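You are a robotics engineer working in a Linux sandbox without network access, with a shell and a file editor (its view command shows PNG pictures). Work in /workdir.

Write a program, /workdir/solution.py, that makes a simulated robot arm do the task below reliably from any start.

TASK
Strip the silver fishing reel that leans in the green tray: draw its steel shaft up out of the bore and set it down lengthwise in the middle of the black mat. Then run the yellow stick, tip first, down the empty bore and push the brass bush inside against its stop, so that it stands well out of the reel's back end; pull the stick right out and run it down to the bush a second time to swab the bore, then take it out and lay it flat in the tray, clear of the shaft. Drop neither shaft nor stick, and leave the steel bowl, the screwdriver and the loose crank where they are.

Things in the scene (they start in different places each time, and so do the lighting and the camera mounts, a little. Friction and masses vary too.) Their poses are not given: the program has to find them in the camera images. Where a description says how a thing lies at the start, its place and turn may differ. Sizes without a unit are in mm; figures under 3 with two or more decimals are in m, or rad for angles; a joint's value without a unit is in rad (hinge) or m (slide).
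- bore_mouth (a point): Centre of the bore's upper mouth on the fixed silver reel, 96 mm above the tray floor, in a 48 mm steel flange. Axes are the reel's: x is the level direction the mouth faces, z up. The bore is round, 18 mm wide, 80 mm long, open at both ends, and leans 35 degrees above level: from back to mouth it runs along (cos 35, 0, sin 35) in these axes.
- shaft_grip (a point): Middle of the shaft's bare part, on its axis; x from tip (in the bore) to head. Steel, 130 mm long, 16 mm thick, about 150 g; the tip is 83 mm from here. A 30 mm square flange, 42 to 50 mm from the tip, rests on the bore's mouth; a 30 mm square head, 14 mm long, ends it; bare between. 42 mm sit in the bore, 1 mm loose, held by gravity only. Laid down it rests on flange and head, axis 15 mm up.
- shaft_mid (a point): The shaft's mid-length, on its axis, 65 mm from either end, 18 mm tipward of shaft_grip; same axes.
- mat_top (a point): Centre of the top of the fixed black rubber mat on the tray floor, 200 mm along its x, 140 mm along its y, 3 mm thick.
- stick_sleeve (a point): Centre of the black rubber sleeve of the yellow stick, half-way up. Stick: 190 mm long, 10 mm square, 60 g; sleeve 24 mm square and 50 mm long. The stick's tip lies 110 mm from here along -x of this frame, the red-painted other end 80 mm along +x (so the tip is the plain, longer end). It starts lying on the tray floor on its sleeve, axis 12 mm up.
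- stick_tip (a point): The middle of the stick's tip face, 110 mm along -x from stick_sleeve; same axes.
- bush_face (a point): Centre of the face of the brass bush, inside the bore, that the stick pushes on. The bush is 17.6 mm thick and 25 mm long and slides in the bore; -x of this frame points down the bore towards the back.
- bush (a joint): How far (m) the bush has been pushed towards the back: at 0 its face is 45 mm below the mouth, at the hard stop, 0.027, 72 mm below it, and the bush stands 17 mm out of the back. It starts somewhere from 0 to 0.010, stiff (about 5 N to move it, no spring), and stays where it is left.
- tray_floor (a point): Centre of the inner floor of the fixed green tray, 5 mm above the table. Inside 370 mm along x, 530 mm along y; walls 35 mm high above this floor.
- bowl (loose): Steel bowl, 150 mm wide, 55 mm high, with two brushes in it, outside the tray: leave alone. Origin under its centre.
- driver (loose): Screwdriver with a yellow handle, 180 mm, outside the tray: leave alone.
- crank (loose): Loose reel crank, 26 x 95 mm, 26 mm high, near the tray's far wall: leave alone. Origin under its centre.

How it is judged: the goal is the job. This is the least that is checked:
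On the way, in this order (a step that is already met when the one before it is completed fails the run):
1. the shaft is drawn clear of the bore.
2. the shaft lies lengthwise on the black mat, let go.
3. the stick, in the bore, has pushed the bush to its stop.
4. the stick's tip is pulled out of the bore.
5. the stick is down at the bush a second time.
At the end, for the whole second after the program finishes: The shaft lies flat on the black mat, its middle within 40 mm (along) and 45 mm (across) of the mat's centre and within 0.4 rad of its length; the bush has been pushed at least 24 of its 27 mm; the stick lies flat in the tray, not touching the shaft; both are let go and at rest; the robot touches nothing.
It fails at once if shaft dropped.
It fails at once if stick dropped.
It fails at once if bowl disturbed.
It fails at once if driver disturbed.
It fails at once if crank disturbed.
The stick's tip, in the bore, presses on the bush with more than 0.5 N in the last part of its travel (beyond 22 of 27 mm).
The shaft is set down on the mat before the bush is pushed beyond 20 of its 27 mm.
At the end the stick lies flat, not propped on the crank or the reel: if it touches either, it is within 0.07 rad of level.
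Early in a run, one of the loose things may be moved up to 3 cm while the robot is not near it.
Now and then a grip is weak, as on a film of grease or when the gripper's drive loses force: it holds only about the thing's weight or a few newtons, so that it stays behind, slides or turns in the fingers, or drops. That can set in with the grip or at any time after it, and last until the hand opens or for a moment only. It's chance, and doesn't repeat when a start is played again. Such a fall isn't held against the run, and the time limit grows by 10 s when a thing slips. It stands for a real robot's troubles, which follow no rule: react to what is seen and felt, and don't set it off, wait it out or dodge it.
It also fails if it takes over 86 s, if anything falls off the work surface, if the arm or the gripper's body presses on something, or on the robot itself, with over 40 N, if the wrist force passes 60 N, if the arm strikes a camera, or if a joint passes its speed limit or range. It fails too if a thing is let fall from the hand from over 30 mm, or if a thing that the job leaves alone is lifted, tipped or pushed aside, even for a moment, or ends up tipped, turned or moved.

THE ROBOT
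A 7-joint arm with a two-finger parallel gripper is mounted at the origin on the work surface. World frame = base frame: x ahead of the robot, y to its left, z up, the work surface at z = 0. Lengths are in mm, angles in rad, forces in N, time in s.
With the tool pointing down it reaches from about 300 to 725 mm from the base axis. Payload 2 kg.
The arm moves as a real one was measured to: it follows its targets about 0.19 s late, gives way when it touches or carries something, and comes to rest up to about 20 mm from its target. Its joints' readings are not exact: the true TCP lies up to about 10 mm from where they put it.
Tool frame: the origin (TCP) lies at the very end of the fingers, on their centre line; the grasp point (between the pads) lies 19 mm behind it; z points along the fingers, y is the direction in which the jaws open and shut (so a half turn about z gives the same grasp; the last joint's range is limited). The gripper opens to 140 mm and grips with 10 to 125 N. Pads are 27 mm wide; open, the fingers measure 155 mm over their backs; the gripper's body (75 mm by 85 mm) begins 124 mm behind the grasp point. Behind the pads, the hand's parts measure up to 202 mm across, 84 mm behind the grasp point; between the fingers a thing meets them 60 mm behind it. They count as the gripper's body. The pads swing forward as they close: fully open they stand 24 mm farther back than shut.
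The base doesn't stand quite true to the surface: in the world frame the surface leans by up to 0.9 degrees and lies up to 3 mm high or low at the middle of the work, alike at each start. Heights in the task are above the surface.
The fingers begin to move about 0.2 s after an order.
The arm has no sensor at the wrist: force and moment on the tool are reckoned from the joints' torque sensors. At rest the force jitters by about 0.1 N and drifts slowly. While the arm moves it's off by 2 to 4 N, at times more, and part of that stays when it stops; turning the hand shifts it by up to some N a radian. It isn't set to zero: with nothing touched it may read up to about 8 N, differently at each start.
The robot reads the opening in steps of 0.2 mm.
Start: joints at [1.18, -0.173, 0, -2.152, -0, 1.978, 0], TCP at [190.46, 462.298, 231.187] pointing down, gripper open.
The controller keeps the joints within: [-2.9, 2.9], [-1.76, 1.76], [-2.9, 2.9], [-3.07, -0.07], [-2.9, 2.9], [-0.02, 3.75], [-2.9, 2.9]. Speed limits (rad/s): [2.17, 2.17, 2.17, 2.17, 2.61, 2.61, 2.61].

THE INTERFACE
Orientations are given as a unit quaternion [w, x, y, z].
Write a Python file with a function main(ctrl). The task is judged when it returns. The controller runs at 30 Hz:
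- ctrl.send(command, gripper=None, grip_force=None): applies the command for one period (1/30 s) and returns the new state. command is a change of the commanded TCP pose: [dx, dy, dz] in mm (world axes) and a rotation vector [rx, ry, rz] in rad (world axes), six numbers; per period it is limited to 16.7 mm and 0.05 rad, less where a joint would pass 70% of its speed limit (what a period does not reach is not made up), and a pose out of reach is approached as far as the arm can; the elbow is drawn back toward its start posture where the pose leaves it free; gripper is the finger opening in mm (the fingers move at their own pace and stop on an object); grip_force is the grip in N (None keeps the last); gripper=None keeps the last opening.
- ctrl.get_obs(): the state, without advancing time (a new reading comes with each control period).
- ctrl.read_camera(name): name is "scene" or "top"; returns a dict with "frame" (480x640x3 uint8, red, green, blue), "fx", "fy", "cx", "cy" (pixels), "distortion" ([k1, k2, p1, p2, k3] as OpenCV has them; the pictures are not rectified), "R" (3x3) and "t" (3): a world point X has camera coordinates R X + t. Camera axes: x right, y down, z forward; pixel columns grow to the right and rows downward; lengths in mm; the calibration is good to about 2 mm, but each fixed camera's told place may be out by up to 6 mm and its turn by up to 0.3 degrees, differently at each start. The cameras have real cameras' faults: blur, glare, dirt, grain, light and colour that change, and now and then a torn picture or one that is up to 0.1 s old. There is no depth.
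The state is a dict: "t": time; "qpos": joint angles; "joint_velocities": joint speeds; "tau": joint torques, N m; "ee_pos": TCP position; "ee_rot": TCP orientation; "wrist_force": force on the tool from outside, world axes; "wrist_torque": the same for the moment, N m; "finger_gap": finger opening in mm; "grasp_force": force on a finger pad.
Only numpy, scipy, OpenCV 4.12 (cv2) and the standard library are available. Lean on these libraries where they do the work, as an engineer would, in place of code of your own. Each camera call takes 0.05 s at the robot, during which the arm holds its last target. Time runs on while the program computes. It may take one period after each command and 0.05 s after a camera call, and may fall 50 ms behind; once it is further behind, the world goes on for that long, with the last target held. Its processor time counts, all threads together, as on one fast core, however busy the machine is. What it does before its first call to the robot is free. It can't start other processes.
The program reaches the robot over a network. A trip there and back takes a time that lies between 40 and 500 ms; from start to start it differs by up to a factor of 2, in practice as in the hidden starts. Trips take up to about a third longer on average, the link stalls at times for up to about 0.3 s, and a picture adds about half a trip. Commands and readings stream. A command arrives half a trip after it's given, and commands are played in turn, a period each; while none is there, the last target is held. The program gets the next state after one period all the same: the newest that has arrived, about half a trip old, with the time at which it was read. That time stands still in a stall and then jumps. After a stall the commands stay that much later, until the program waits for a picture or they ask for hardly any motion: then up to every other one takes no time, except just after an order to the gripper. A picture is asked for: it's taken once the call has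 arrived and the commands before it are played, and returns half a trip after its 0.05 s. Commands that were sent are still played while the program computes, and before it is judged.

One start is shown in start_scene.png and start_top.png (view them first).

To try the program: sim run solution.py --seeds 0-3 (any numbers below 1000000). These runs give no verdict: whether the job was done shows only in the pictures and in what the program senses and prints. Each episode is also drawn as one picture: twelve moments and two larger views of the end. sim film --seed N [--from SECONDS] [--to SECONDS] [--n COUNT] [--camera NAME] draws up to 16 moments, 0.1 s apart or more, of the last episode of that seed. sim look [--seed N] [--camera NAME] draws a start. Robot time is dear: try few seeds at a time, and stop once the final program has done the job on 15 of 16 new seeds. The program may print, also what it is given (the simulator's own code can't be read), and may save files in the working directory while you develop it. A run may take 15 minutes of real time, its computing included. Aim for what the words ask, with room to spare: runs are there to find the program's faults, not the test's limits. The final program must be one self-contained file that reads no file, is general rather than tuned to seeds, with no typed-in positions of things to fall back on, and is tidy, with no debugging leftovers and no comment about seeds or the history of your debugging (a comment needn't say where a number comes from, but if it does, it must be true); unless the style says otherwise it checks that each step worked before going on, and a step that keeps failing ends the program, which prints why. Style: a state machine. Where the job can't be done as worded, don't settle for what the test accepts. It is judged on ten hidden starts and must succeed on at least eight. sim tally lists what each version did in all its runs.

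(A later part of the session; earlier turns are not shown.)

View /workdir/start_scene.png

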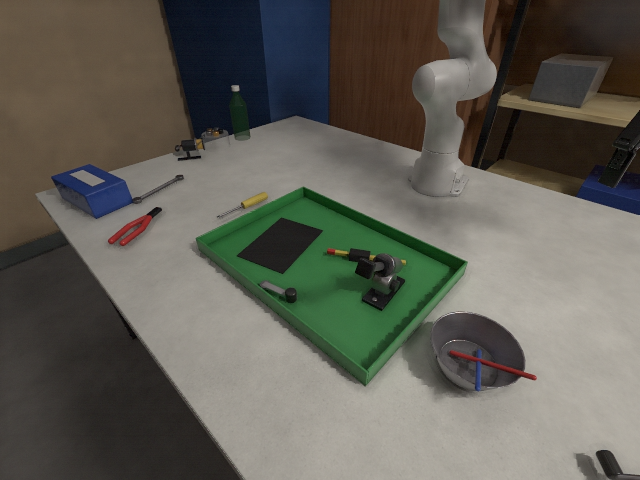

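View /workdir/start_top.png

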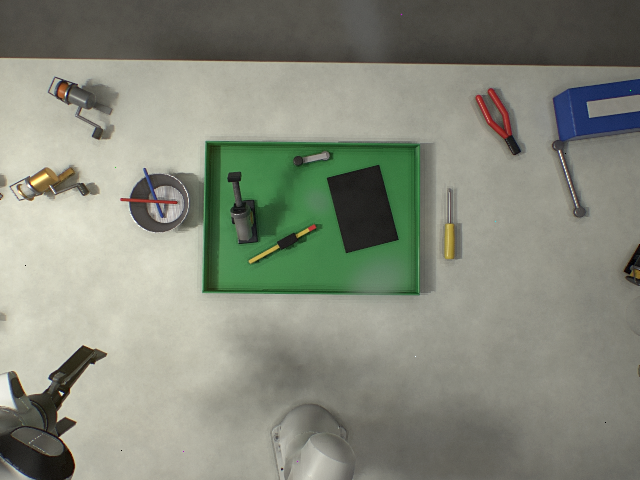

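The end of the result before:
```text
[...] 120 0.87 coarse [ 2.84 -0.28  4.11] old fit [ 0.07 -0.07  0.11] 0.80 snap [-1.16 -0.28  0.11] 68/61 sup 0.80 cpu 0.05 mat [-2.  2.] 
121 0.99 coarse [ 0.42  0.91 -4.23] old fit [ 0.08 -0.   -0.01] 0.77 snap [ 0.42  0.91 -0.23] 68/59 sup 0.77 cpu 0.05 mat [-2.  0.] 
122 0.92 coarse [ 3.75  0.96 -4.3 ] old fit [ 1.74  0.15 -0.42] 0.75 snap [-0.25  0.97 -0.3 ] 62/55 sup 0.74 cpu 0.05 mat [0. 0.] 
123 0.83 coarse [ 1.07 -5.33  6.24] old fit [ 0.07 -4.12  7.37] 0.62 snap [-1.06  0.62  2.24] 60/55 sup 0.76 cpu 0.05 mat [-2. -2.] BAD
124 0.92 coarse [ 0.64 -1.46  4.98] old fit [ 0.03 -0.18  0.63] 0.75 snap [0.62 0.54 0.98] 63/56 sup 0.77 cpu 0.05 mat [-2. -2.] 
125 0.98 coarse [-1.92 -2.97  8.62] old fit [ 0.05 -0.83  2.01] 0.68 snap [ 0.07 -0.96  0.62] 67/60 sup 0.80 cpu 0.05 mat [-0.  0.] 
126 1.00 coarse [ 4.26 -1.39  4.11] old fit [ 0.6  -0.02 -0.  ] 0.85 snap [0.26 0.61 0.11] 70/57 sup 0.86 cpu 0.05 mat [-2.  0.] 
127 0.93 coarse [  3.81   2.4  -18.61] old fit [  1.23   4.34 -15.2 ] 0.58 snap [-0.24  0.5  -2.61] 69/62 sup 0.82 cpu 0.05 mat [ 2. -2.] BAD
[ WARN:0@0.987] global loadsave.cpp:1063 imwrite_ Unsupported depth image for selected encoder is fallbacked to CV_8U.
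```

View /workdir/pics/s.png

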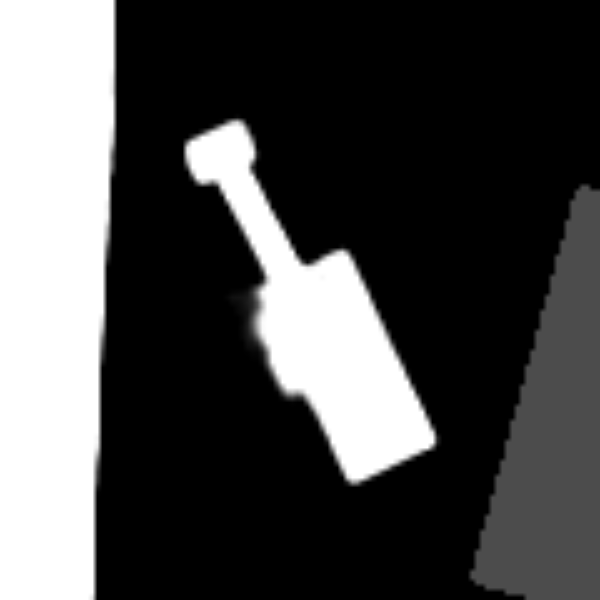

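```bash
cd /workdir && cat > /tmp/e.py <<'E'
import sys;sys.path.insert(0,'dev');from ed import Ed
with Ed('b_vision.py') as e:
    e.r('''def find_edges(view''','''def snap(views, parts, pose):
    """The level pose near a rough one at which most of the outline lies on edges."""
    shifts = grid(np.arange(-14, 15, 2), np.arange(-14, 15, 2), [0])
    turned = [pose @ turn(z=angle) for angle in np.arange(-0.24, 0.25, 0.04)]
    scores = np.array([sum(outline_scores(view, parts, trial, shifts, ()) for view in views) for trial in turned])
    best_turn, best_shift = np.unravel_index(scores.argmax(), scores.shape)
    return turned[best_turn] @ shift(*shifts[best_shift])


def find_edges(view''')
    e.r('def align_cameras(views, tray, things):','def align_cameras(views, tray, things, reaches):')
    e.r('''    for reach, count in ((6, 1), (2.5, len(solids)), (1.5, len(solids)), (1, len(solids))):
        found = []
        for (v, view), k in itertools.product(enumerate(views), range(count)):
            blockers = [(WALLS, poses[0])] + [(solids[j], poses[j]) for j in range(1, count) if j != k]''','''    for reach in reaches:
        found = []
        for (v, view), k in itertools.product(enumerate(views), range(len(solids))):
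            blockers = [(WALLS, poses[0])] + [(solids[j], poses[j]) for j in range(1, len(solids)) if j != k]''')
    e.r('''    told = [view.camera.pose for view in views]
''','')
    e.r('''        return ([nudged(pose, step) for pose, step in zip(told, steps)],''','''        return ([nudged(view.camera.told, step) for view, step in zip(views, steps)],''')
    e.r('''        self.pose = inv(np.vstack([np.c_[shot["R"], shot["t"]], [0, 0, 0, 1]]))
''','''        self.pose = self.told = inv(np.vstack([np.c_[shot["R"], shot["t"]], [0, 0, 0, 1]]))
''')
    e.r('''    x = np.zeros(free.sum())
    poses''','''    x = np.zeros(free.sum())
    x[:12] = np.ravel([minus(inv(view.camera.told) @ view.camera.pose, np.eye(4)) for view in views] / spread[:2])
    poses''')
    e.r('''def find_reel(top, tray):
    return search_floor([top], tray, REEL_PROBES, 0, lambda p: shows(top, "solid", p + BORE[:3, 3]) > 0.5)
''','''def find_reel(views, tray):
    top = views[0]
    pose, score = search_floor([top], tray, REEL_PROBES, 0, lambda p: shows(top, "solid", p + BORE[:3, 3]) > 0.5)
    return (None if pose is None else snap(views, REEL_WITH_SHAFT, pose)), score
''')
    e.r('''def find_mat(top, tray):
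    patch =''','''def find_mat(views, tray):
    top, patch = views[0],''')
with Ed('a_geometry.py') as e:
    e.r('STICK = [bar','REEL_WITH_SHAFT = REEL + [Part(carry(SHAFT_SEAT, part.corners), part.cue) for part in SHAFT]\nSTICK = [bar')
with Ed('e_job.py') as e:
    e.r('''        things = []
        seated = REEL + [Part(carry(SHAFT_SEAT, part.corners), part.cue) for part in SHAFT]
        for name, parts, finder in (("mat", MAT, find_mat), ("stick", STICK, lambda *_: find_lying_stick(views, tray)),
                                    ("reel", seated, find_reel)):
            pose, score = finder(top, tray)
''','''        tray, things = align_cameras(views, tray, [], (8, 3))[0], []
        for name, parts, finder in (("mat", MAT, find_mat), ("stick", STICK, find_lying_stick),
                                    ("reel", REEL_WITH_SHAFT, find_reel)):
            pose, score = finder(views, tray)
''')
    e.r('''align_cameras(views, tray, things)
''','''align_cameras(views, tray, things, (2.5, 1.5, 1))
        if fit(views, REEL_WITH_SHAFT, self.reel, (1, 1, 0, 0, 0, 0.01), reaches=(1.0,))[1] < 0.45:
            raise Fault("the reel's outline does not match the pictures")
''')
E
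cp solution.py dev/prev.py; python3 /tmp/e.py; cat src/*.py > solution.py
cat > dev/sv2.py <<'E'
import pickle,sys,glob,time
import numpy as np
np.set_printoptions(precision=1,suppress=True,linewidth=170)
A={};B={};exec(open('dev/prev.py').read(),A);exec(open('solution.py').read(),B)
def run(M,shots,obs):
    class C: get_obs=lambda _:obs
    j=M['Job'](C());V=[M['View'](M['Camera'](shots[n][0]),[a['frame'] for a in shots[n]][:3]) for n in('top','scene')];j.look=lambda *a:V;t=time.process_time();j.survey();return j,V,time.process_time()-t
for f in sorted(glob.glob('data/run_*.pkl')):
    L=pickle.load(open(f,'rb'));a,_,ta=run(A,L['looks'][0],L['steps'][0][0]);b,V,tb=run(B,L['looks'][0],L['steps'][0][0])
    k=[1,1,1,100,100,100];m=B['minus'];sup=lambda P,p,W=V:B['fit'](W,B[P],p,(1,1,0,0,0,.01),reaches=(1.,))[1]
    print(f[9:-4],'reel',m(a.reel,b.reel)*k,'mat',m(a.mat,b.mat)[:2],'stick',m(a.poses['stick'],b.poses['stick'])[:2],'crank',m(a.crank,b.crank)[:2],'sup reel %.2f (%.2f %.2f) off %.2f mat %.2f stick %.2f tray %.2f cpu %.2f %.2f'%(sup('REEL_WITH_SHAFT',b.reel),sup('REEL_WITH_SHAFT',b.reel,V[:1]),sup('REEL_WITH_SHAFT',b.reel,V[1:]),sup('REEL_WITH_SHAFT',b.reel@B['shift'](y=-9)),sup('MAT',b.mat),sup('STICK',b.poses['stick']),sup('TRAY',b.tray),ta,tb))
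E
python3 dev/sv2.py
```

```text
0 reel [-7.6 -3.5  2.8  1.1  0.5  2.3] mat [-7.5 -5.1] stick [-6.8 -3.2] crank [-7.7 -4.2] sup reel 0.58 (0.74 0.41) off 0.39 mat 0.54 stick 0.55 tray 0.54 cpu 1.41 1.21
0a reel [-7.6 -3.5  2.8  1.1  0.5  2.3] mat [-7.5 -5.1] stick [-6.8 -3.2] crank [-7.7 -4.2] sup reel 0.58 (0.74 0.41) off 0.39 mat 0.54 stick 0.55 tray 0.54 cpu 1.38 1.28
1 reel [-4.8  1.  -2.4  0.9  0.4  0.1] mat [-1.3 -9.8] stick [ 0.4 -8.1] crank [ 0.6 -8.3] sup reel 0.61 (0.48 0.83) off 0.34 mat 0.71 stick 0.57 tray 0.45 cpu 1.45 1.24
1001 reel [-4.3 -8.6  2.   1.4  0.6 -1.9] mat [-3.  2.] stick [-3.8  2.5] crank [0.2 4.1] sup reel 0.59 (0.77 0.37) off 0.31 mat 0.67 stick 0.64 tray 0.32 cpu 1.45 1.36
11 reel [-0.1 -2.5 -1.9  0.5  0.4 -0.6] mat [ 1.  -2.2] stick [-0.3 -3.5] crank [ 0.6 -3.9] sup reel 0.61 (0.72 0.77) off 0.41 mat 0.80 stick 0.76 tray 0.59 cpu 1.27 1.21
118 reel [-3.4 -0.6  0.1  0.9  0.4 -0.9] mat [-3.5 -4. ] stick [-4.5 -5.4] crank [-6.1  0. ] sup reel 0.70 (0.70 0.82) off 0.35 mat 0.87 stick 0.50 tray 0.65 cpu 1.29 1.18
123 reel [ 2.8  1.4 -1.2  0.4  0.2  5.3] mat [-5.9 -4.2] stick [-6.5 -4.8] crank [ 0.5 -8.1] sup reel 0.56 (0.46 0.72) off 0.38 mat 0.55 stick 0.45 tray 0.39 cpu 1.19 1.20
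123a reel [ 2.8  1.4 -1.2  0.4  0.2  5.3] mat [-5.9 -4.2] stick [-6.5 -4.8] crank [ 0.5 -8.1] sup reel 0.56 (0.46 0.72) off 0.38 mat 0.55 stick 0.45 tray 0.39 cpu 1.28 1.22
1a reel [-4.8  1.  -2.4  0.9  0.4  0.1] mat [-1.3 -9.8] stick [ 0.4 -8.1] crank [ 0.6 -8.3] sup reel 0.61 (0.48 0.83) off 0.34 mat 0.71 stick 0.57 tray 0.45 cpu 1.18 1.14
1b reel [-4.8  1.  -2.4  0.9  0.4  0.1] mat [-1.3 -9.8] stick [ 0.4 -8.1] crank [ 0.6 -8.3] sup reel 0.61 (0.48 0.83) off 0.34 mat 0.71 stick 0.57 tray 0.45 cpu 1.09 1.09
2 reel [-1.6 -3.7 -1.9  0.9  0.1 -0. ] mat [-7.4 -2.1] stick [-6.4 -3.8] crank [-8.  -1.6] sup reel 0.60 (0.57 0.68) off 0.41 mat 0.72 stick 0.60 tray 0.53 cpu 1.10 1.07
22 reel [-2.6  0.9 -1.7  0.6  0.4  2.4] mat [-6.1 -0. ] stick [-4.3  0.8] crank [-4.5  1.4] sup reel 0.60 (0.79 0.47) off 0.32 mat 0.56 stick 0.46 tray 0.55 cpu 1.07 1.07
22a reel [-2.6  0.9 -1.7  0.6  0.4  2.4] mat [-6.1 -0. ] stick [-4.3  0.8] crank [-4.5  1.4] sup reel 0.60 (0.79 0.47) off 0.32 mat 0.56 stick 0.46 tray 0.55 cpu 1.04 1.06
27 reel [-3.4 -0.6 -2.5  0.2  0.3 -0. ] mat [-4.7  0.2] stick [-4.4 -0.1] crank [-3.5  0.2] sup reel 0.66 (0.87 0.46) off 0.37 mat 0.61 stick 0.62 tray 0.61 cpu 1.14 1.19
3 reel [-2.3 -0.7 -0.5  0.5  0.   2.7] mat [-2.8  0.8] stick [-3.  2.] crank [-2.4  1.1] sup reel 0.68 (0.78 0.74) off 0.43 mat 0.75 stick 0.74 tray 0.71 cpu 1.21 1.17
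3a reel [-2.3 -0.7 -0.5  0.5  0.   2.7] mat [-2.8  0.8] stick [-3.  2.] crank [-2.4  1.1] sup reel 0.68 (0.78 0.74) off 0.43 mat 0.75 stick 0.74 tray 0.71 cpu 1.13 1.12
4 reel [ 0.6  2.  -1.2  0.9  0.4  4.4] mat [ 0.5 -1.6] stick [-3.7 -1. ] crank [ 1.6 -1.5] sup reel 0.62 (0.60 0.73) off 0.43 mat 0.85 stick 0.66 tray 0.59 cpu 1.28 1.21
45 reel [ 5.2  1.7 -1.   0.5 -0.1  2.2] mat [-6.5  1.9] stick [-6.9  1.5] crank [-5.8  2.4] sup reel 0.68 (0.48 0.84) off 0.40 mat 0.84 stick 0.61 tray 0.54 cpu 1.22 1.17
5 reel [-1.4 -1.6 -1.6  0.4  0.5  0.6] mat [-1.4 -2.9] stick [-2.9 -1.6] crank [-0.2 -2.4] sup reel 0.62 (0.78 0.66) off 0.54 mat 0.75 stick 0.59 tray 0.72 cpu 1.11 1.11
55 reel [-5.6  1.8 -2.1  0.3  0.2  0.4] mat [ 4.5 -4.6] stick [ 1.7 -3.6] crank [ 5.9 -2.8] sup reel 0.69 (0.57 0.80) off 0.37 mat 0.52 stick 0.49 tray 0.50 cpu 1.46 1.24
6 reel [-0.9 -0.8 -1.4  0.2  0.2  0.2] mat [0.4 0.9] stick [ 2.5 -1.6] crank [ 1.8 -1.5] sup reel 0.77 (0.80 0.77) off 0.38 mat 1.00 stick 0.74 tray 0.59 cpu 1.37 1.18
6a reel [-0.9 -0.8 -1.4  0.2  0.2  0.2] mat [0.4 0.9] stick [ 2.5 -1.6] crank [ 1.8 -1.5] sup reel 0.77 (0.80 0.77) off 0.38 mat 1.00 stick 0.74 tray 0.59 cpu 1.30 1.16
7 reel [ 0.9 -0.8 -1.1  0.3  0.6 -0.7] mat [-3.4  1. ] stick [-2.   1.6] crank [-2.6  0.3] sup reel 0.77 (0.72 0.84) off 0.39 mat 0.62 stick 0.52 tray 0.57 cpu 1.11 1.10
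78 reel [ 5.8  5.2  0.7  0.9 -0.   2. ] mat [-7.7 -6. ] stick [-8.3 -5.3] crank [-6.3 -4.7] sup reel 0.62 (0.50 0.75) off 0.32 mat 0.53 stick 0.49 tray 0.47 cpu 1.15 1.23
79 reel [-2.8 -1.6 -1.   0.8  0.2  0.6] mat [-1.9 -2. ] stick [ 0.6 -3.9] crank [ 1.2 -4.5] sup reel 0.54 (0.71 0.62) off 0.31 mat 0.63 stick 0.57 tray 0.48 cpu 1.28 1.27
7a reel [ 0.9 -0.8 -1.1  0.3  0.6 -0.7] mat [-3.4  1. ] stick [-2.   1.6] crank [-2.6  0.3] sup reel 0.77 (0.72 0.84) off 0.39 mat 0.62 stick 0.52 tray 0.57 cpu 1.29 1.11
8 reel [-2.2 -1.8 -0.9  0.5  0.2 -0.8] mat [-0.6 -1.8] stick [-1.  -3.4] crank [-4.  -1.9] sup reel 0.83 (0.79 0.89) off 0.40 mat 0.92 stick 0.88 tray 0.75 cpu 1.05 1.11
```

```bash
cd /workdir && cat > /tmp/e.py <<'E'
import sys;sys.path.insert(0,'dev');from ed import Ed
old=open('dev/prev.py').read();old='def align_cameras'+old.split('def align_cameras')[1].split('\n\n\ndef ')[0]
s=open('src/b_vision.py').read();cur='def align_cameras'+s.split('def align_cameras')[1].split('\n\n\ndef ')[0]
with Ed('b_vision.py') as e:
    e.r(cur,old)
    e.r('self.pose = self.told = inv','self.pose = inv')
    e.r('''    return shift(x, y, 5) @ turn(z=wrap(4 * np.radians(angle)) / 4)
''','''    rough = shift(x, y, 5) @ turn(z=wrap(4 * np.radians(angle)) / 4)
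    return fit([top], TRAY, rough, (20, 20, 0, 0, 0, 0.05), reaches=(8, 4, 2))[0]
''')
    e.r('snap(views, REEL_WITH_SHAFT, pose)','snap([top], REEL_WITH_SHAFT, pose)')
with Ed('e_job.py') as e:
    e.r('tray, things = align_cameras(views, tray, [], (8, 3))[0], []','things = []')
    e.r('things, (2.5, 1.5, 1))','things)')
E
python3 /tmp/e.py; cat src/*.py > solution.py; rm data/run_*[ab].pkl; python3 dev/sv2.py
cat > dev/tr.py <<'E'
exec(open('dev/reel1.py').read().split("if __name__=='__main__':\n  for")[0])
_f=fit;R=[]
def fit(v,p,g,*a,**k):
    r=_f(v,p,g,*a,**k);R.append((g,r));return r
for s,top in tops():
    t=find_tray(top);g,(p,sup)=R[-1];d=minus(p,g)
    if s==1001:
        cv2.imwrite('pics/s.png',np.hstack([draw(top,[(TRAY,g)],g[:3,3],150,3),draw(top,[(TRAY,p)],g[:3,3],150,3)]))
    if norm(d[:2])>3 or abs(d[5])>.01 or sup<.45 or s==1001: print(s,d[:2],d[5].round(3),round(sup,2))
E
python3 dev/tr.py
```

View /workdir/pics/s.png

```text
0 reel [-0.1  0.  -0.  -0.  -0.  -0. ] mat [-0.1 -0.1] stick [-0. -0.] crank [-0.2 -1.7] sup reel 0.79 (0.73 0.84) off 0.41 mat 0.97 stick 0.84 tray 0.92 cpu 1.41 1.34
1 reel [-0.2 -0.1 -0.   0.1  0.1 -0.1] mat [-0.1 -0.6] stick [-0.1 -0.5] crank [-0.1 -0.6] sup reel 0.80 (0.74 0.87) off 0.38 mat 0.94 stick 0.82 tray 0.85 cpu 1.22 1.36
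1001 reel [ 0.4 -8.5  2.2  0.9 -0.3 -4. ] mat [2.  2.6] stick [2.  2.4] crank [5.4 4.4] sup reel 0.66 (0.80 0.51) off 0.39 mat 0.95 stick 0.81 tray 0.60 cpu 1.57 1.99
11 reel [ 0.   0.   0.  -0.  -0.   0.1] mat [-0.1 -0. ] stick [-0.1  0. ] crank [-0.1 -0. ] sup reel 0.79 (0.73 0.82) off 0.41 mat 1.00 stick 0.79 tray 0.83 cpu 1.28 1.27
118 reel [ 0.2  0.1  0.1 -0.   0.1  0.1] mat [ 0.1 -0. ] stick [ 0.1 -0. ] crank [-2.   3.1] sup reel 0.85 (0.82 0.86) off 0.37 mat 1.00 stick 0.93 tray 0.98 cpu 1.16 1.25
123 reel [-0.2  0.1 -0.  -0.  -0.1  0. ] mat [-0.1  0.1] stick [-0.   0.1] crank [-0.1  0.1] sup reel 0.78 (0.74 0.80) off 0.45 mat 0.99 stick 0.87 tray 0.68 cpu 1.24 1.47
2 reel [-0.   0.2  0.   0.  -0.1 -0.2] mat [0.  0.1] stick [-0.   0.1] crank [ 0. -0.] sup reel 0.79 (0.81 0.76) off 0.46 mat 0.99 stick 0.84 tray 0.77 cpu 1.27 1.34
22 reel [-0.2  0.1 -0.   0.  -0.   0. ] mat [-0.1  0.1] stick [-0.1  0.1] crank [-0.1  0. ] sup reel 0.81 (0.86 0.78) off 0.43 mat 0.98 stick 0.97 tray 0.90 cpu 1.18 1.29
27 reel [ 0.2  0.1  0.1 -0.1  0.1 -0.1] mat [ 0. -0.] stick [-0.  0.] crank [0. 0.] sup reel 0.84 (0.88 0.80) off 0.36 mat 1.00 stick 0.83 tray 0.77 cpu 1.30 1.47
3 reel [-0.1 -0.  -0.1  0.   0.   0. ] mat [-0.1 -0.1] stick [-0.1 -0. ] crank [-0.  -0.2] sup reel 0.81 (0.85 0.76) off 0.39 mat 0.97 stick 0.97 tray 0.89 cpu 1.23 1.29
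4 reel [ 0.1 -0.   0.1  0.   0.  -0.1] mat [0. 0.] stick [0. 0.] crank [0.  0.1] sup reel 0.79 (0.77 0.79) off 0.39 mat 0.99 stick 0.86 tray 0.78 cpu 1.19 1.38
45 reel [-0.  0.  0.  0. -0.  0.] mat [-0. -0.] stick [0. 0.] crank [-0.  0.] sup reel 0.83 (0.82 0.82) off 0.44 mat 1.00 stick 0.98 tray 0.87 cpu 1.11 1.22
5 reel [ 0.   0.   0.   0.  -0.  -0.2] mat [0. 0.] stick [-0.  0.] crank [0.  0.1] sup reel 0.78 (0.76 0.79) off 0.49 mat 1.00 stick 0.82 tray 0.88 cpu 1.11 1.36
55 reel [-0.1  0.3 -0.  -0.  -0.1  0. ] mat [0.  0.2] stick [0.  0.2] crank [0.1 0.2] sup reel 0.80 (0.83 0.81) off 0.40 mat 1.00 stick 0.97 tray 0.78 cpu 1.22 1.47
6 reel [ 0.  -0.1 -0.  -0.  -0.   0. ] mat [-0.1 -0. ] stick [-0. -0.] crank [ 0.5 -1.7] sup reel 0.78 (0.79 0.78) off 0.42 mat 1.00 stick 0.80 tray 0.82 cpu 1.32 1.38
7 reel [-0.   0.1 -0.1  0.  -0.  -0. ] mat [0. 0.] stick [0. 0.] crank [0. 0.] sup reel 0.86 (0.87 0.85) off 0.44 mat 0.97 stick 0.95 tray 0.86 cpu 1.32 1.36
78 reel [-0.   0.1  0.1  0.  -0.2  0. ] mat [0.  0.2] stick [0.1 0.2] crank [0.1 0.1] sup reel 0.80 (0.84 0.74) off 0.39 mat 0.98 stick 0.74 tray 0.94 cpu 1.30 1.25
79 reel [ 0.2 -0.   0.   0.   0.1 -0.1] mat [0.1 0. ] stick [0.1 0. ] crank [ 0.1 -0. ] sup reel 0.83 (0.83 0.84) off 0.38 mat 0.96 stick 0.94 tray 0.88 cpu 1.24 1.37
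8 reel [ 0.1 -0.   0.1  0.  -0.1  0. ] mat [0.1 0. ] stick [0.1 0. ] crank [0.1 0. ] sup reel 0.83 (0.82 0.87) off 0.35 mat 0.98 stick 0.97 tray 0.97 cpu 1.26 1.34
1001 [  0.04 -12.93] -0.002 0.93
17 [-0.29 -0.61] -0.003 0.38
21 [-1.27 -0.65] -0.0 0.43
22 [ 0.69 -5.95] 0.007 0.44
24 [-0.86 -2.92] -0.003 0.89
26 [0.11 0.17] -0.002 0.36
29 [-0.66 -0.42] -0.0 0.05
32 [-0.88  0.42] 0.001 0.4
33 [-3.17 -5.69] -0.002 0.48
35 [-1.59  2.97] 0.001 0.35
37 [-0.38  3.46] 0.0 0.33
41 [-3.78  3.83] -0.001 0.49
42 [-2.32 -2.27] -0.004 0.47
43 [-2.52 -4.86] 0.001 0.5
45 [-1.56  4.04] -0.001 0.48
47 [-2.11  4.67] 0.003 0.48
48 [-0.61 -3.72] 0.001 0.34
50 [-2.56  4.97] 0.001 0.51
55 [ 0.33 -0.19] -0.001 0.28
59 [-3.88 -6.89] 0.002 0.52
62 [ 0.37 -0.31] 0.001 0.38
63 [-1.48 -3.82] 0.012 0.5
64 [-3.6   5.37] 0.0 0.51
65 [-0.05 -0.18] -0.001 0.32
67 [ 0.05 -3.38] 0.001 0.39
68 [-0.29 -1.48] 0.001 0.31
72 [-1.35 -5.19] 0.004 0.42
74 [-2.65 -7.02] 0.006 0.49
76 [4.73 6.12] 0.002 0.52
78 [-2.53  4.23] 0.009 0.43
79 [-1.84 -2.86] -0.0 0.55
89 [-1.72 -4.59] 0.005 0.51
91 [-0.18 -0.15] 0.0 0.38
94 [-0.52 -3.27] 0.003 0.42
95 [-2.11 -4.24] 0.01 0.51
97 [-2.88  4.34] 0.01 0.48
101 [-3.5   4.57] -0.002 0.51
103 [-0.41  0.17] 0.006 0.25
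104 [-0.24  0.26] -0.002 0.31
105 [-2.09 -4.68] 0.003 0.49
108 [-2.74 -3.93] 0.004 0.51
109 [-0.46 -0.3 ] -0.001 0.35
112 [-0.37  0.1 ] 0.001 0.28
114 [-3.65 -5.17] 0.002 0.51
115 [-3.52  5.19] 0.001 0.47
116 [ 4.45 -6.77] -0.001 0.5
118 [0.14 0.53] -0.001 0.26
119 [-2.57  4.97] -0.005 0.51
```

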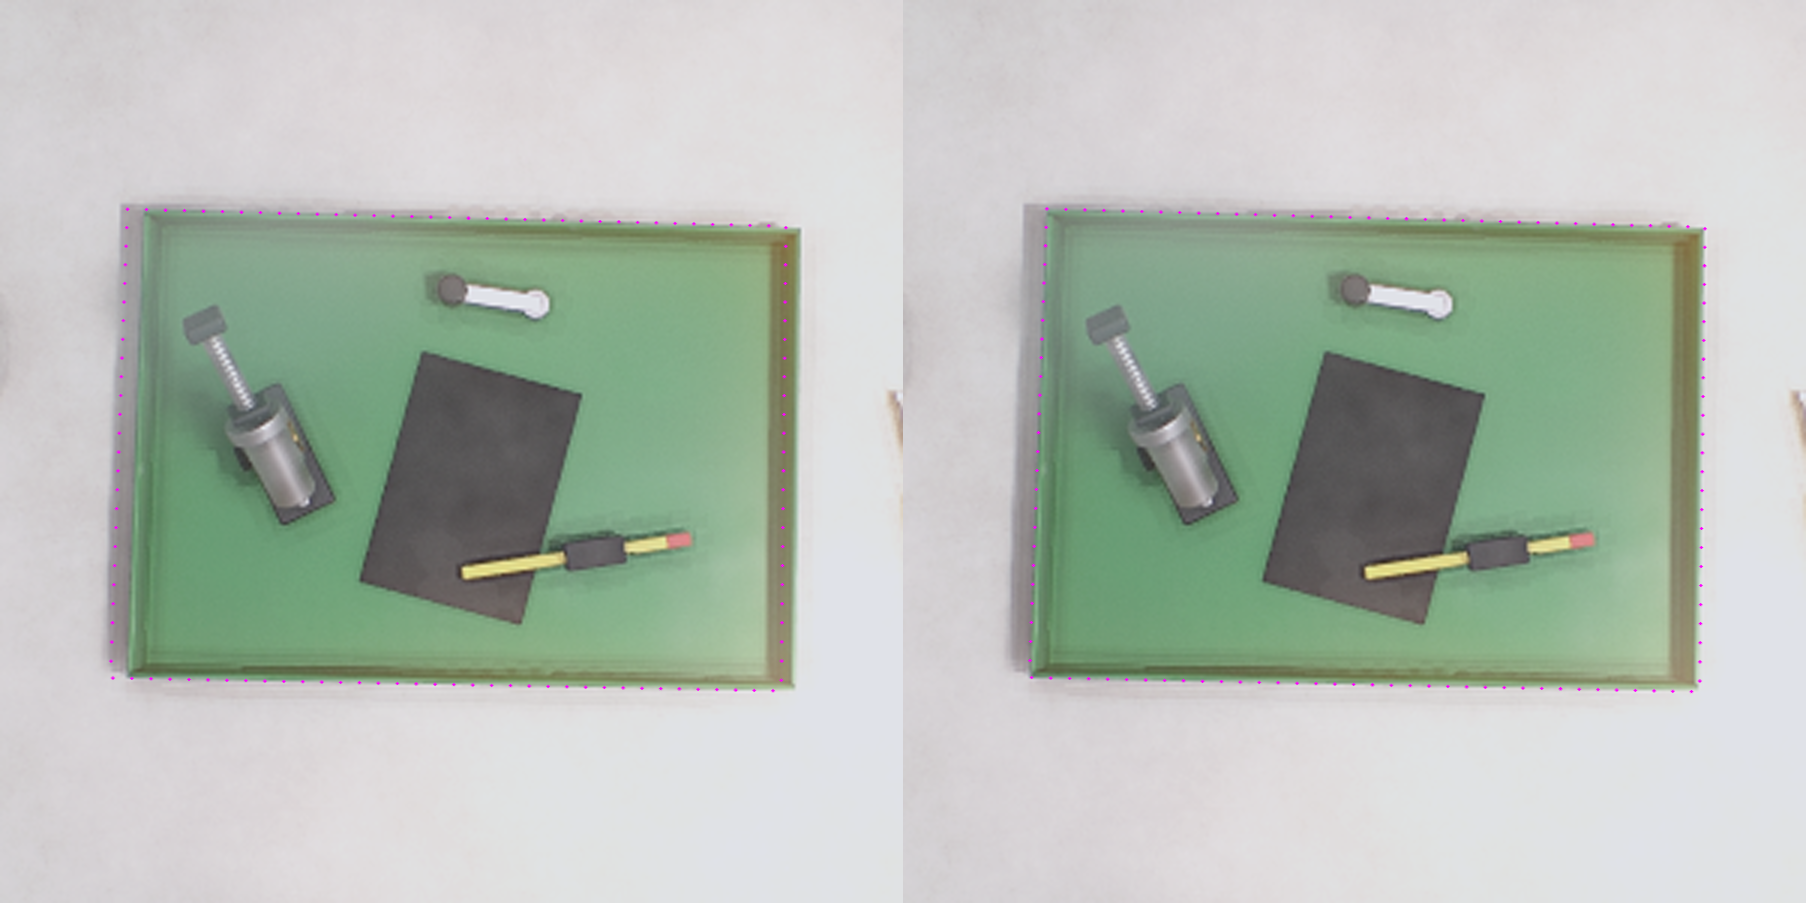

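```bash
cd /workdir && cat > dev/sv3.py <<'E'
exec(open('dev/show.py').read().split("if __name__=='__main__':\n    L=")[0])
np.set_printoptions(precision=1,suppress=True)
L=pickle.load(open(f'data/run_{sys.argv[1]}.pkl','rb'));shots=L['looks'][0]
class C: get_obs=lambda _:L['steps'][0][0]
_ls=least_squares
def least_squares(f,x,**k):
    r=_ls(f,x,**k)
    if len(x)>6: print(r.nfev,r.status,round(r.cost,1),r.x)
    return r
j=Job(C());V=[View(Camera(shots[n][0]),[a['frame'] for a in shots[n]]) for n in CAMERAS];j.look=lambda *a:V;j.survey()
it=[(TRAY,j.tray),(MAT,j.mat),(REEL_WITH_SHAFT,j.reel),(STICK,j.poses['stick'])]
a=draw(V[1],it,j.tray[:3,3],150,4);u=V[1].camera.project(j.tray[:3,3]).round().astype(int)
g=cv2.resize((V[1].green[u[1]-150:u[1]+151,u[0]-150:u[0]+151]*600+80).clip(0,255).astype(np.uint8),a.shape[:2])
cv2.imwrite('pics/s.png',np.vstack([a[200:-100],cv2.cvtColor(g,8)[200:-100]]))
E
python3 dev/sv3.py 1001
```

View /workdir/pics/s.png

```text
4 2 9.2 [ 0.6  0.7 -0.1 -0.7  0.5 -0.3 -0.   0.2 -1.   0.  -0.1  0.6 -0.2 -0.2
 -0.3  1.5  0.8  0.   0.   0.   0.   0.   0.   0.   0.   0.   0. ]
5 2 235.3 [ 1.1  0.6  0.6 -1.3  0.1  1.3  0.5 -0.5 -1.9  0.4 -1.8  0.7 -0.3 -0.3
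 -0.6  0.9  1.5 -0.  -0.  -0.   0.  -0.1 -0.  -0.  -0.1  0.1  0.1]
4 2 103.6 [ 0.8  0.7  0.4 -1.  -0.   0.8  0.1 -0.4 -1.6  0.4 -1.3  0.6 -0.3 -0.2
 -0.6  0.5  1.2 -0.  -0.   0.   0.  -0.1 -0.   0.  -0.1  0.   0.1]
5 2 46.1 [ 0.3  0.7  0.2 -0.7 -0.3  0.2 -0.2 -0.2 -1.   0.4 -0.7  0.6 -0.2 -0.
 -0.4  0.6  0.9 -0.  -0.   0.   0.  -0.1 -0.  -0.  -0.1  0.   0.1]
```

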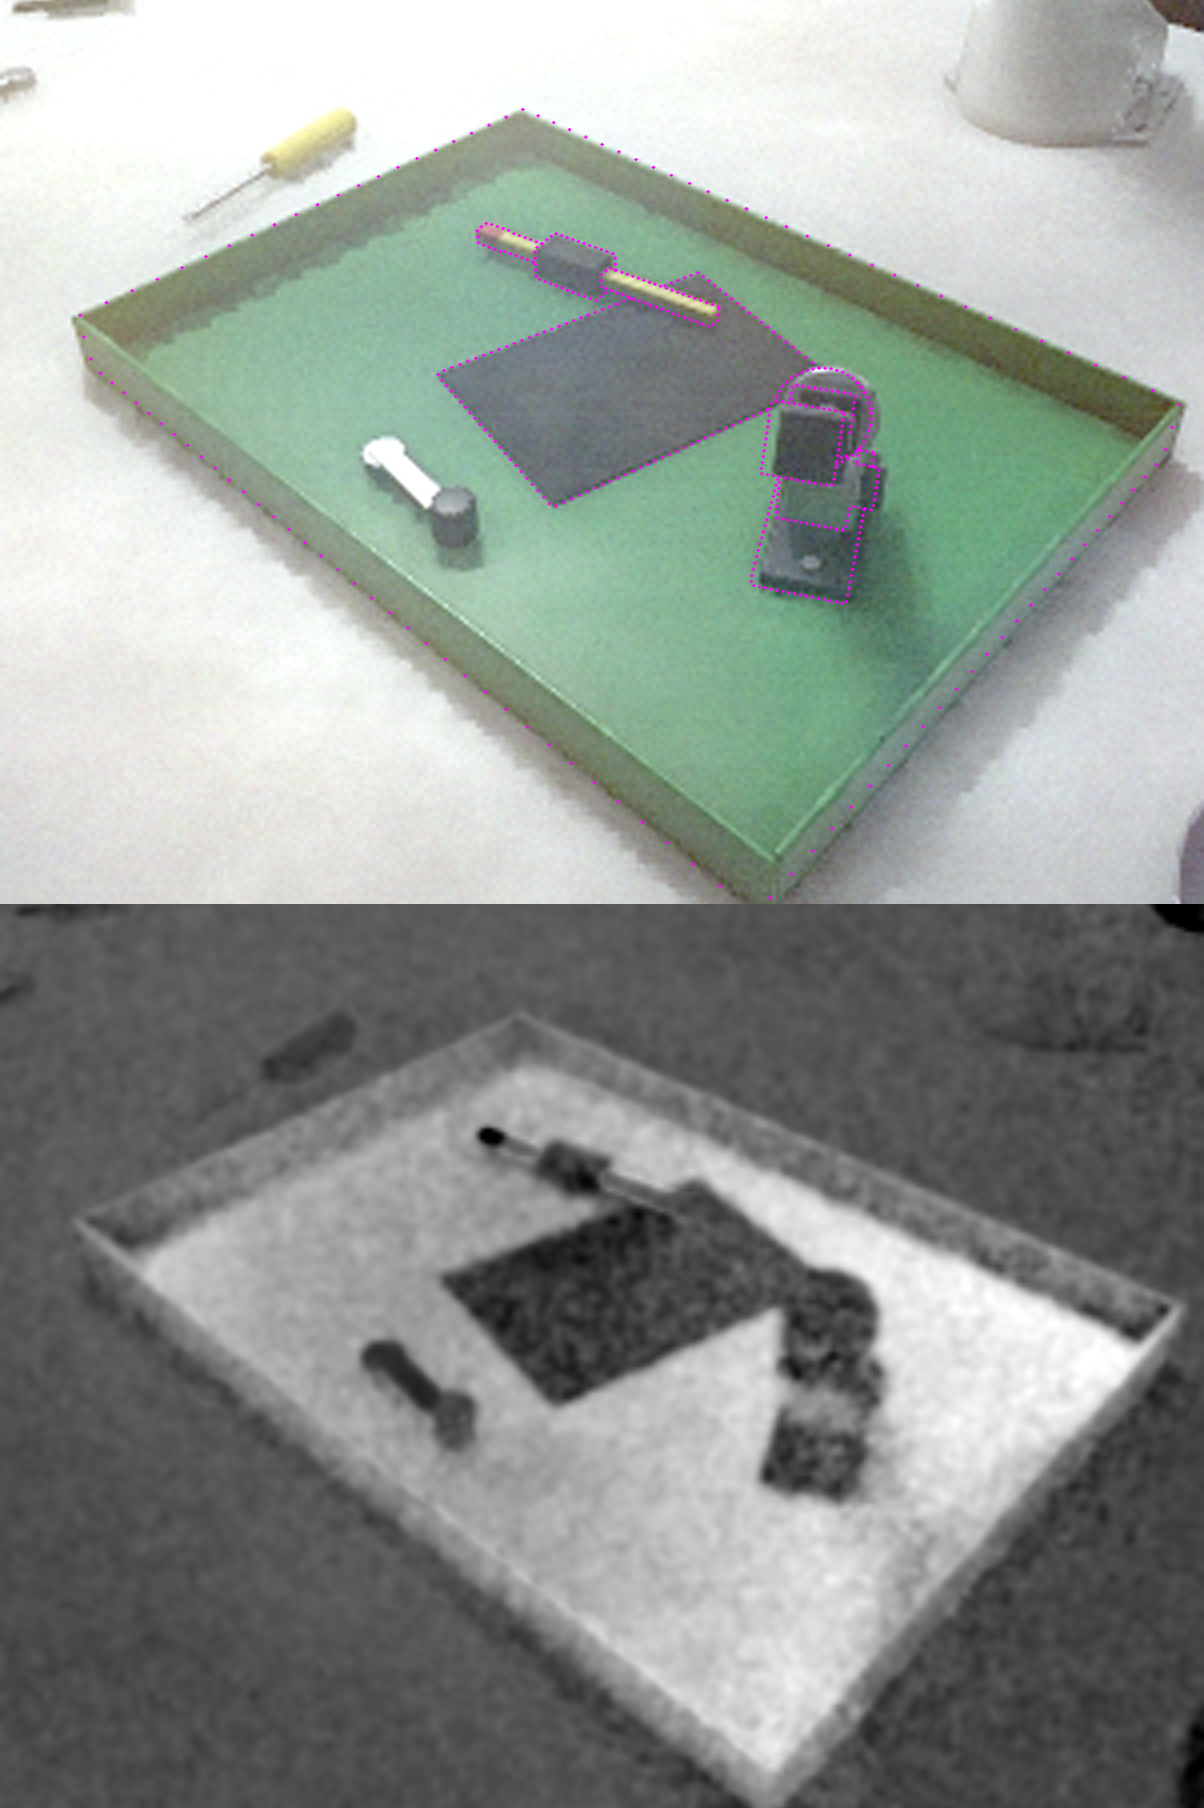

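```bash
cd /workdir && cat > /tmp/e.py <<'E'
import sys;sys.path.insert(0,'dev');from ed import Ed
with Ed('b_vision.py') as e:
    e.r('''def align_cameras(''','''def as_seen(view, things):
    """The poses of the things, each slid across the picture onto its edges, but all by about the same."""
    steps = np.arange(-27, 28, 1.5)
    shifts = grid(steps, steps, [0]) @ view.camera.pose[:3, :3].T
    scores = [outline_scores(view, parts, pose, shifts @ pose[:3, :3], ()) for parts, pose in things]
    common = shifts[sum(cv2.dilate(s.reshape(len(steps), -1), np.ones((5, 5))) for s in scores).argmax()]
    straying = (norm(shifts - common, axis=1) / 5) ** 2
    return [shift(*shifts[np.argmax(s - straying)]) @ pose for s, (_, pose) in zip(scores, things)]


def align_cameras(''')
    e.r('''    poses = unpack(x)[1]
    for reach, count in ((6, 1), (2.5, len(solids)), (1.5, len(solids)), (1, len(solids))):
        found = []
        for (v, view), k in itertools.product(enumerate(views), range(count)):
            blockers = [(WALLS, poses[0])] + [(solids[j], poses[j]) for j in range(1, count) if j != k]
            found.append((v, k, find_edges(view, solids[k], poses[k], reach, blockers if k else ())))
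''','''    seen = [as_seen(view, [(TRAY, tray), *things]) for view in views]
    for reach, scale in ((2, 3), (1.5, 0.75), (1, 0.5)):
        found = []
        for (v, view), k in itertools.product(enumerate(views), range(len(solids))):
            blockers = [(WALLS, seen[v][0])] + [(solids[j], seen[v][j]) for j in range(1, len(solids)) if j != k]
            found.append((v, k, find_edges(view, solids[k], seen[v][k], reach, blockers if k else ())))
''')
    e.r('cameras[v]), reach / 2)','cameras[v]), scale)')
    e.r('''        cameras, poses = unpack(x)
        for view''','''        cameras, poses = unpack(x)
        seen = [poses] * len(views)
        for view''')
    e.r('fit([top], TRAY, rough','fit([top], [Part(TRAY[0].corners, "green")], rough')
with Ed('a_geometry.py') as e:
    e.r('(-5, WALL_HEIGHT), "green")','(-5, WALL_HEIGHT))')
E
python3 /tmp/e.py; cat src/*.py > solution.py; python3 dev/sv2.py; python3 dev/sv3.py 1001
cat > dev/sv4.py <<'E'
# survey from randomly mis-told cameras: does the mouth land on the same pixels?
exec(open('dev/sv2.py').read().split("for f in sorted")[0]);from multiprocessing import Pool
def one(f):
    rng=np.random.default_rng(1);L=pickle.load(open(f,'rb'));o=L['steps'][0][0];b,V,_=run(B,L['looks'][0],o);P=lambda j,V:np.array([v.camera.project(B['carry'](j.bore,[[0,0,0],[60,0,0]])) for v in V]);ref=P(b,V);E=[[],[]]
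    for k in range(6):
        sh={}
        for n,v in zip(('top','scene'),V):
            d=rng.normal(size=(2,3));d/=np.linalg.norm(d,axis=1)[:,None];T=np.linalg.inv(B['nudged'](v.camera.pose,np.r_[d[0]*7,d[1]*.006]));sh[n]=[dict(a,R=T[:3,:3],t=T[:3,3]) for a in L['looks'][0][n]]
        for i,M in enumerate((A,B)):
            try: j,W,_=run(M,sh,o);E[i].append(np.linalg.norm(P(j,W)-ref,axis=2).max())
            except Exception as e: E[i].append(99)
    return f[9:-4],np.array(E[0]),np.array(E[1])
for r in Pool(4).map(one,sorted(glob.glob('data/run_*.pkl'))): print(*r)
E
OMP_NUM_THREADS=1 OPENBLAS_NUM_THREADS=1 python3 dev/sv4.py
```

```text
0 reel [-0.4 -0.4 -0.3  0.   0.  -0. ] mat [-0.3 -0.6] stick [-0.3 -0.7] crank [-0.4 -1.9] sup reel 0.79 (0.73 0.84) off 0.42 mat 0.97 stick 0.84 tray 0.94 cpu 1.16 1.33
1 reel [-0.9 -0.6 -1.   0.   0.1 -0. ] mat [-1.  -1.5] stick [-0.8 -1.4] crank [-1.  -1.4] sup reel 0.81 (0.73 0.89) off 0.38 mat 0.94 stick 0.82 tray 0.94 cpu 1.12 1.24
1001 reel [ -1.  -13.    1.3   0.7   0.1  -4.5] mat [ 0.2 -0.8] stick [-0.1 -0.9] crank [ 0.4 -0.9] sup reel 0.80 (0.78 0.81) off 0.41 mat 0.95 stick 0.81 tray 0.95 cpu 1.32 1.38
11 reel [-0.   0.3  0.4 -0.  -0.1  0.1] mat [-0.1  0.1] stick [-0.   0.1] crank [-0.6 -0.2] sup reel 0.78 (0.74 0.82) off 0.40 mat 1.00 stick 0.79 tray 0.90 cpu 1.01 1.32
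118 reel [ 0.   0.   0.2 -0.1  0.1  0.1] mat [-0.  0.] stick [-0.1 -0.1] crank [-2.4  4.4] sup reel 0.85 (0.81 0.86) off 0.36 mat 1.00 stick 0.93 tray 0.91 cpu 0.99 1.25
123 reel [-0.6 -0.5 -0.6 -0.1 -0.  -0.1] mat [-0.4 -0.2] stick [-0.4 -0.5] crank [-0.1  0.6] sup reel 0.77 (0.74 0.80) off 0.45 mat 1.00 stick 0.85 tray 0.88 cpu 1.06 1.37
2 reel [-0.6 -0.6 -1.   0.   0.  -0.2] mat [-0.5 -0.4] stick [-0.5 -1.1] crank [-2.1 -0.7] sup reel 0.80 (0.81 0.75) off 0.43 mat 0.99 stick 0.83 tray 0.92 cpu 1.25 1.21
22 reel [-0.4 -0.4 -0.4  0.  -0.1 -0. ] mat [-0.4 -0.3] stick [-0.4 -0.1] crank [-0.  -0.6] sup reel 0.81 (0.85 0.78) off 0.43 mat 0.98 stick 0.97 tray 0.93 cpu 1.03 1.32
27 reel [-0.3 -0.3  0.  -0.1  0.1 -0.2] mat [-0.4 -0.2] stick [-0.4 -0.1] crank [-0.6  0.5] sup reel 0.83 (0.88 0.79) off 0.36 mat 1.00 stick 0.83 tray 0.85 cpu 1.12 1.23
3 reel [-0.6 -0.3 -0.3 -0.1 -0.   0. ] mat [-0.4 -0.3] stick [-0.5 -0.2] crank [-0.2  1.3] sup reel 0.81 (0.84 0.76) off 0.38 mat 0.97 stick 0.97 tray 0.80 cpu 1.02 1.24
4 reel [-0.8 -0.6 -1.  -0.  -0.  -0.3] mat [-0.7 -0.9] stick [-1.  -0.7] crank [ 0.5 -0.8] sup reel 0.78 (0.77 0.79) off 0.39 mat 0.99 stick 0.86 tray 0.90 cpu 1.15 1.29
45 reel [ 0.   0.7  1.  -0.1 -0.2  0.2] mat [-0.2  0.1] stick [0.1 0.5] crank [0.6 0.3] sup reel 0.82 (0.81 0.82) off 0.45 mat 1.00 stick 0.98 tray 0.94 cpu 0.99 1.11
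5 reel [-0.5 -0.7 -0.2 -0.   0.1 -0.1] mat [-0.4 -0.5] stick [-0.3 -0.4] crank [-0.3 -0.7] sup reel 0.78 (0.76 0.79) off 0.47 mat 1.00 stick 0.82 tray 0.92 cpu 0.97 1.17
55 reel [-0.4 -0.3 -0.7 -0.  -0.2  0.1] mat [-0.1 -0. ] stick [-0.2  0.1] crank [1.  0.2] sup reel 0.82 (0.84 0.80) off 0.40 mat 1.00 stick 0.97 tray 0.93 cpu 1.09 1.25
6 reel [-0.3 -0.3 -0.5 -0.   0.  -0. ] mat [-0.3 -0.1] stick [-0.2 -0. ] crank [ 0.3 -0.9] sup reel 0.77 (0.79 0.77) off 0.41 mat 1.00 stick 0.80 tray 0.95 cpu 1.12 1.23
7 reel [-0.1 -0.  -0.2 -0.  -0.1 -0. ] mat [-0.1  0. ] stick [-0.1  0. ] crank [0.1 0.2] sup reel 0.86 (0.87 0.85) off 0.44 mat 0.97 stick 0.95 tray 0.84 cpu 1.05 1.18
78 reel [-0.5 -0.2 -0.6 -0.  -0.2 -0.1] mat [-0.4 -0.5] stick [-0.5 -0.3] crank [-0.6 -0.9] sup reel 0.79 (0.85 0.74) off 0.38 mat 0.98 stick 0.73 tray 0.89 cpu 1.05 1.22
79 reel [ 0.1  0.  -0.6  0.1  0.  -0.1] mat [-0.  -0.2] stick [-0.2 -0.5] crank [ 0.5 -0.7] sup reel 0.83 (0.81 0.84) off 0.38 mat 0.96 stick 0.94 tray 0.93 cpu 1.00 1.27
8 reel [-1.  -0.9 -1.  -0.2  0.2 -0. ] mat [-0.8 -0.9] stick [-0.9 -0.5] crank [-3.  -1.2] sup reel 0.84 (0.81 0.87) off 0.35 mat 0.97 stick 0.96 tray 0.99 cpu 1.05 1.29
4 2 203.7 [-0.2  0.6 -0.5 -0.3 -0.7 -0.5 -0.6  0.4 -0.1  0.3 -0.2  0.6 -0.1  0.2
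 -0.1  0.6  0.6  0.  -0.   0.1  0.  -0.  -0.1  0.  -0.1  0.   0.1]
3 2 82.7 [-0.3  0.6 -0.5 -0.3 -0.7 -0.9 -0.7  0.3 -0.1  0.3  0.1  0.7 -0.1  0.2
 -0.2  0.6  0.5  0.1 -0.   0.1  0.  -0.  -0.1 -0.  -0.1  0.   0.1]
2 2 45.2 [-0.4  0.6 -0.5 -0.2 -0.6 -0.9 -0.8  0.3 -0.1  0.3  0.2  0.6 -0.1  0.2
 -0.1  0.7  0.4  0.1 -0.   0.1  0.  -0.  -0.1 -0.  -0.1  0.   0.1]
0 [0.1 0.2 0.1 0.1 0.5 0.1] [0.1 0.2 0.1 0.1 0.1 0.1]
1 [1.1 0.3 0.2 0.2 0.3 0.3] [0.2 0.2 0.2 0.1 0.2 0.3]
1001 [6.9 3.1 8.4 2.6 8.2 5.5] [0.1 0.2 0.  0.1 0.1 0.3]
11 [0.6 0.1 0.1 0.1 0.1 0.1] [0.1 0.1 0.1 0.  0.1 0.2]
118 [0.2 0.3 0.2 0.3 0.3 0.3] [0.1 0.3 0.1 0.2 0.2 0.2]
123 [0.1 0.1 0.2 0.1 0.2 0.1] [0.  0.  0.2 0.  0.1 0.1]
2 [1.  0.3 0.2 0.2 0.2 0.2] [0.1 0.2 0.1 0.1 0.1 0.2]
22 [0.2 0.2 0.1 0.2 0.2 0.2] [0.1 0.1 0.1 0.1 0.1 0.1]
27 [0.1 0.2 0.2 0.1 0.2 0.2] [0.1 0.1 0.1 0.1 0.1 0.2]
3 [0.2 0.4 0.2 0.3 0.3 0.3] [0.1 0.3 0.1 0.2 0.1 0.4]
4 [0.6 0.3 0.2 0.2 0.2 3.2] [0.1 0.3 0.1 0.1 0.1 0.2]
45 [6.7 0.1 0.1 0.1 0.1 0.2] [0.  0.  0.1 0.  0.1 0.1]
5 [0.2 0.1 0.1 0.1 0.2 0.1] [0.1 0.1 0.2 0.1 0.2 0.2]
55 [1.4 0.2 0.3 0.2 0.2 0.6] [0.1 0.1 0.2 0.1 0.1 0.1]
6 [0.2 0.1 0.2 0.1 0.1 0.1] [0.1 0.  0.1 0.1 0.1 0.2]
7 [0.1 0.1 0.2 0.1 0.1 0.1] [0.1 0.  0.1 0.  0.  0.1]
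78 [0.6 0.3 0.2 0.2 0.2 0.3] [0.3 0.3 0.3 0.2 0.3 0.3]
79 [0.1 0.2 0.1 0.1 0.1 5.3] [0.1 0.2 0.2 0.1 0.1 0.3]
8 [0.4 0.4 0.4 0.4 0.4 0.4] [0.3 0.2 0.2 0.1 0.4 0.4]
```

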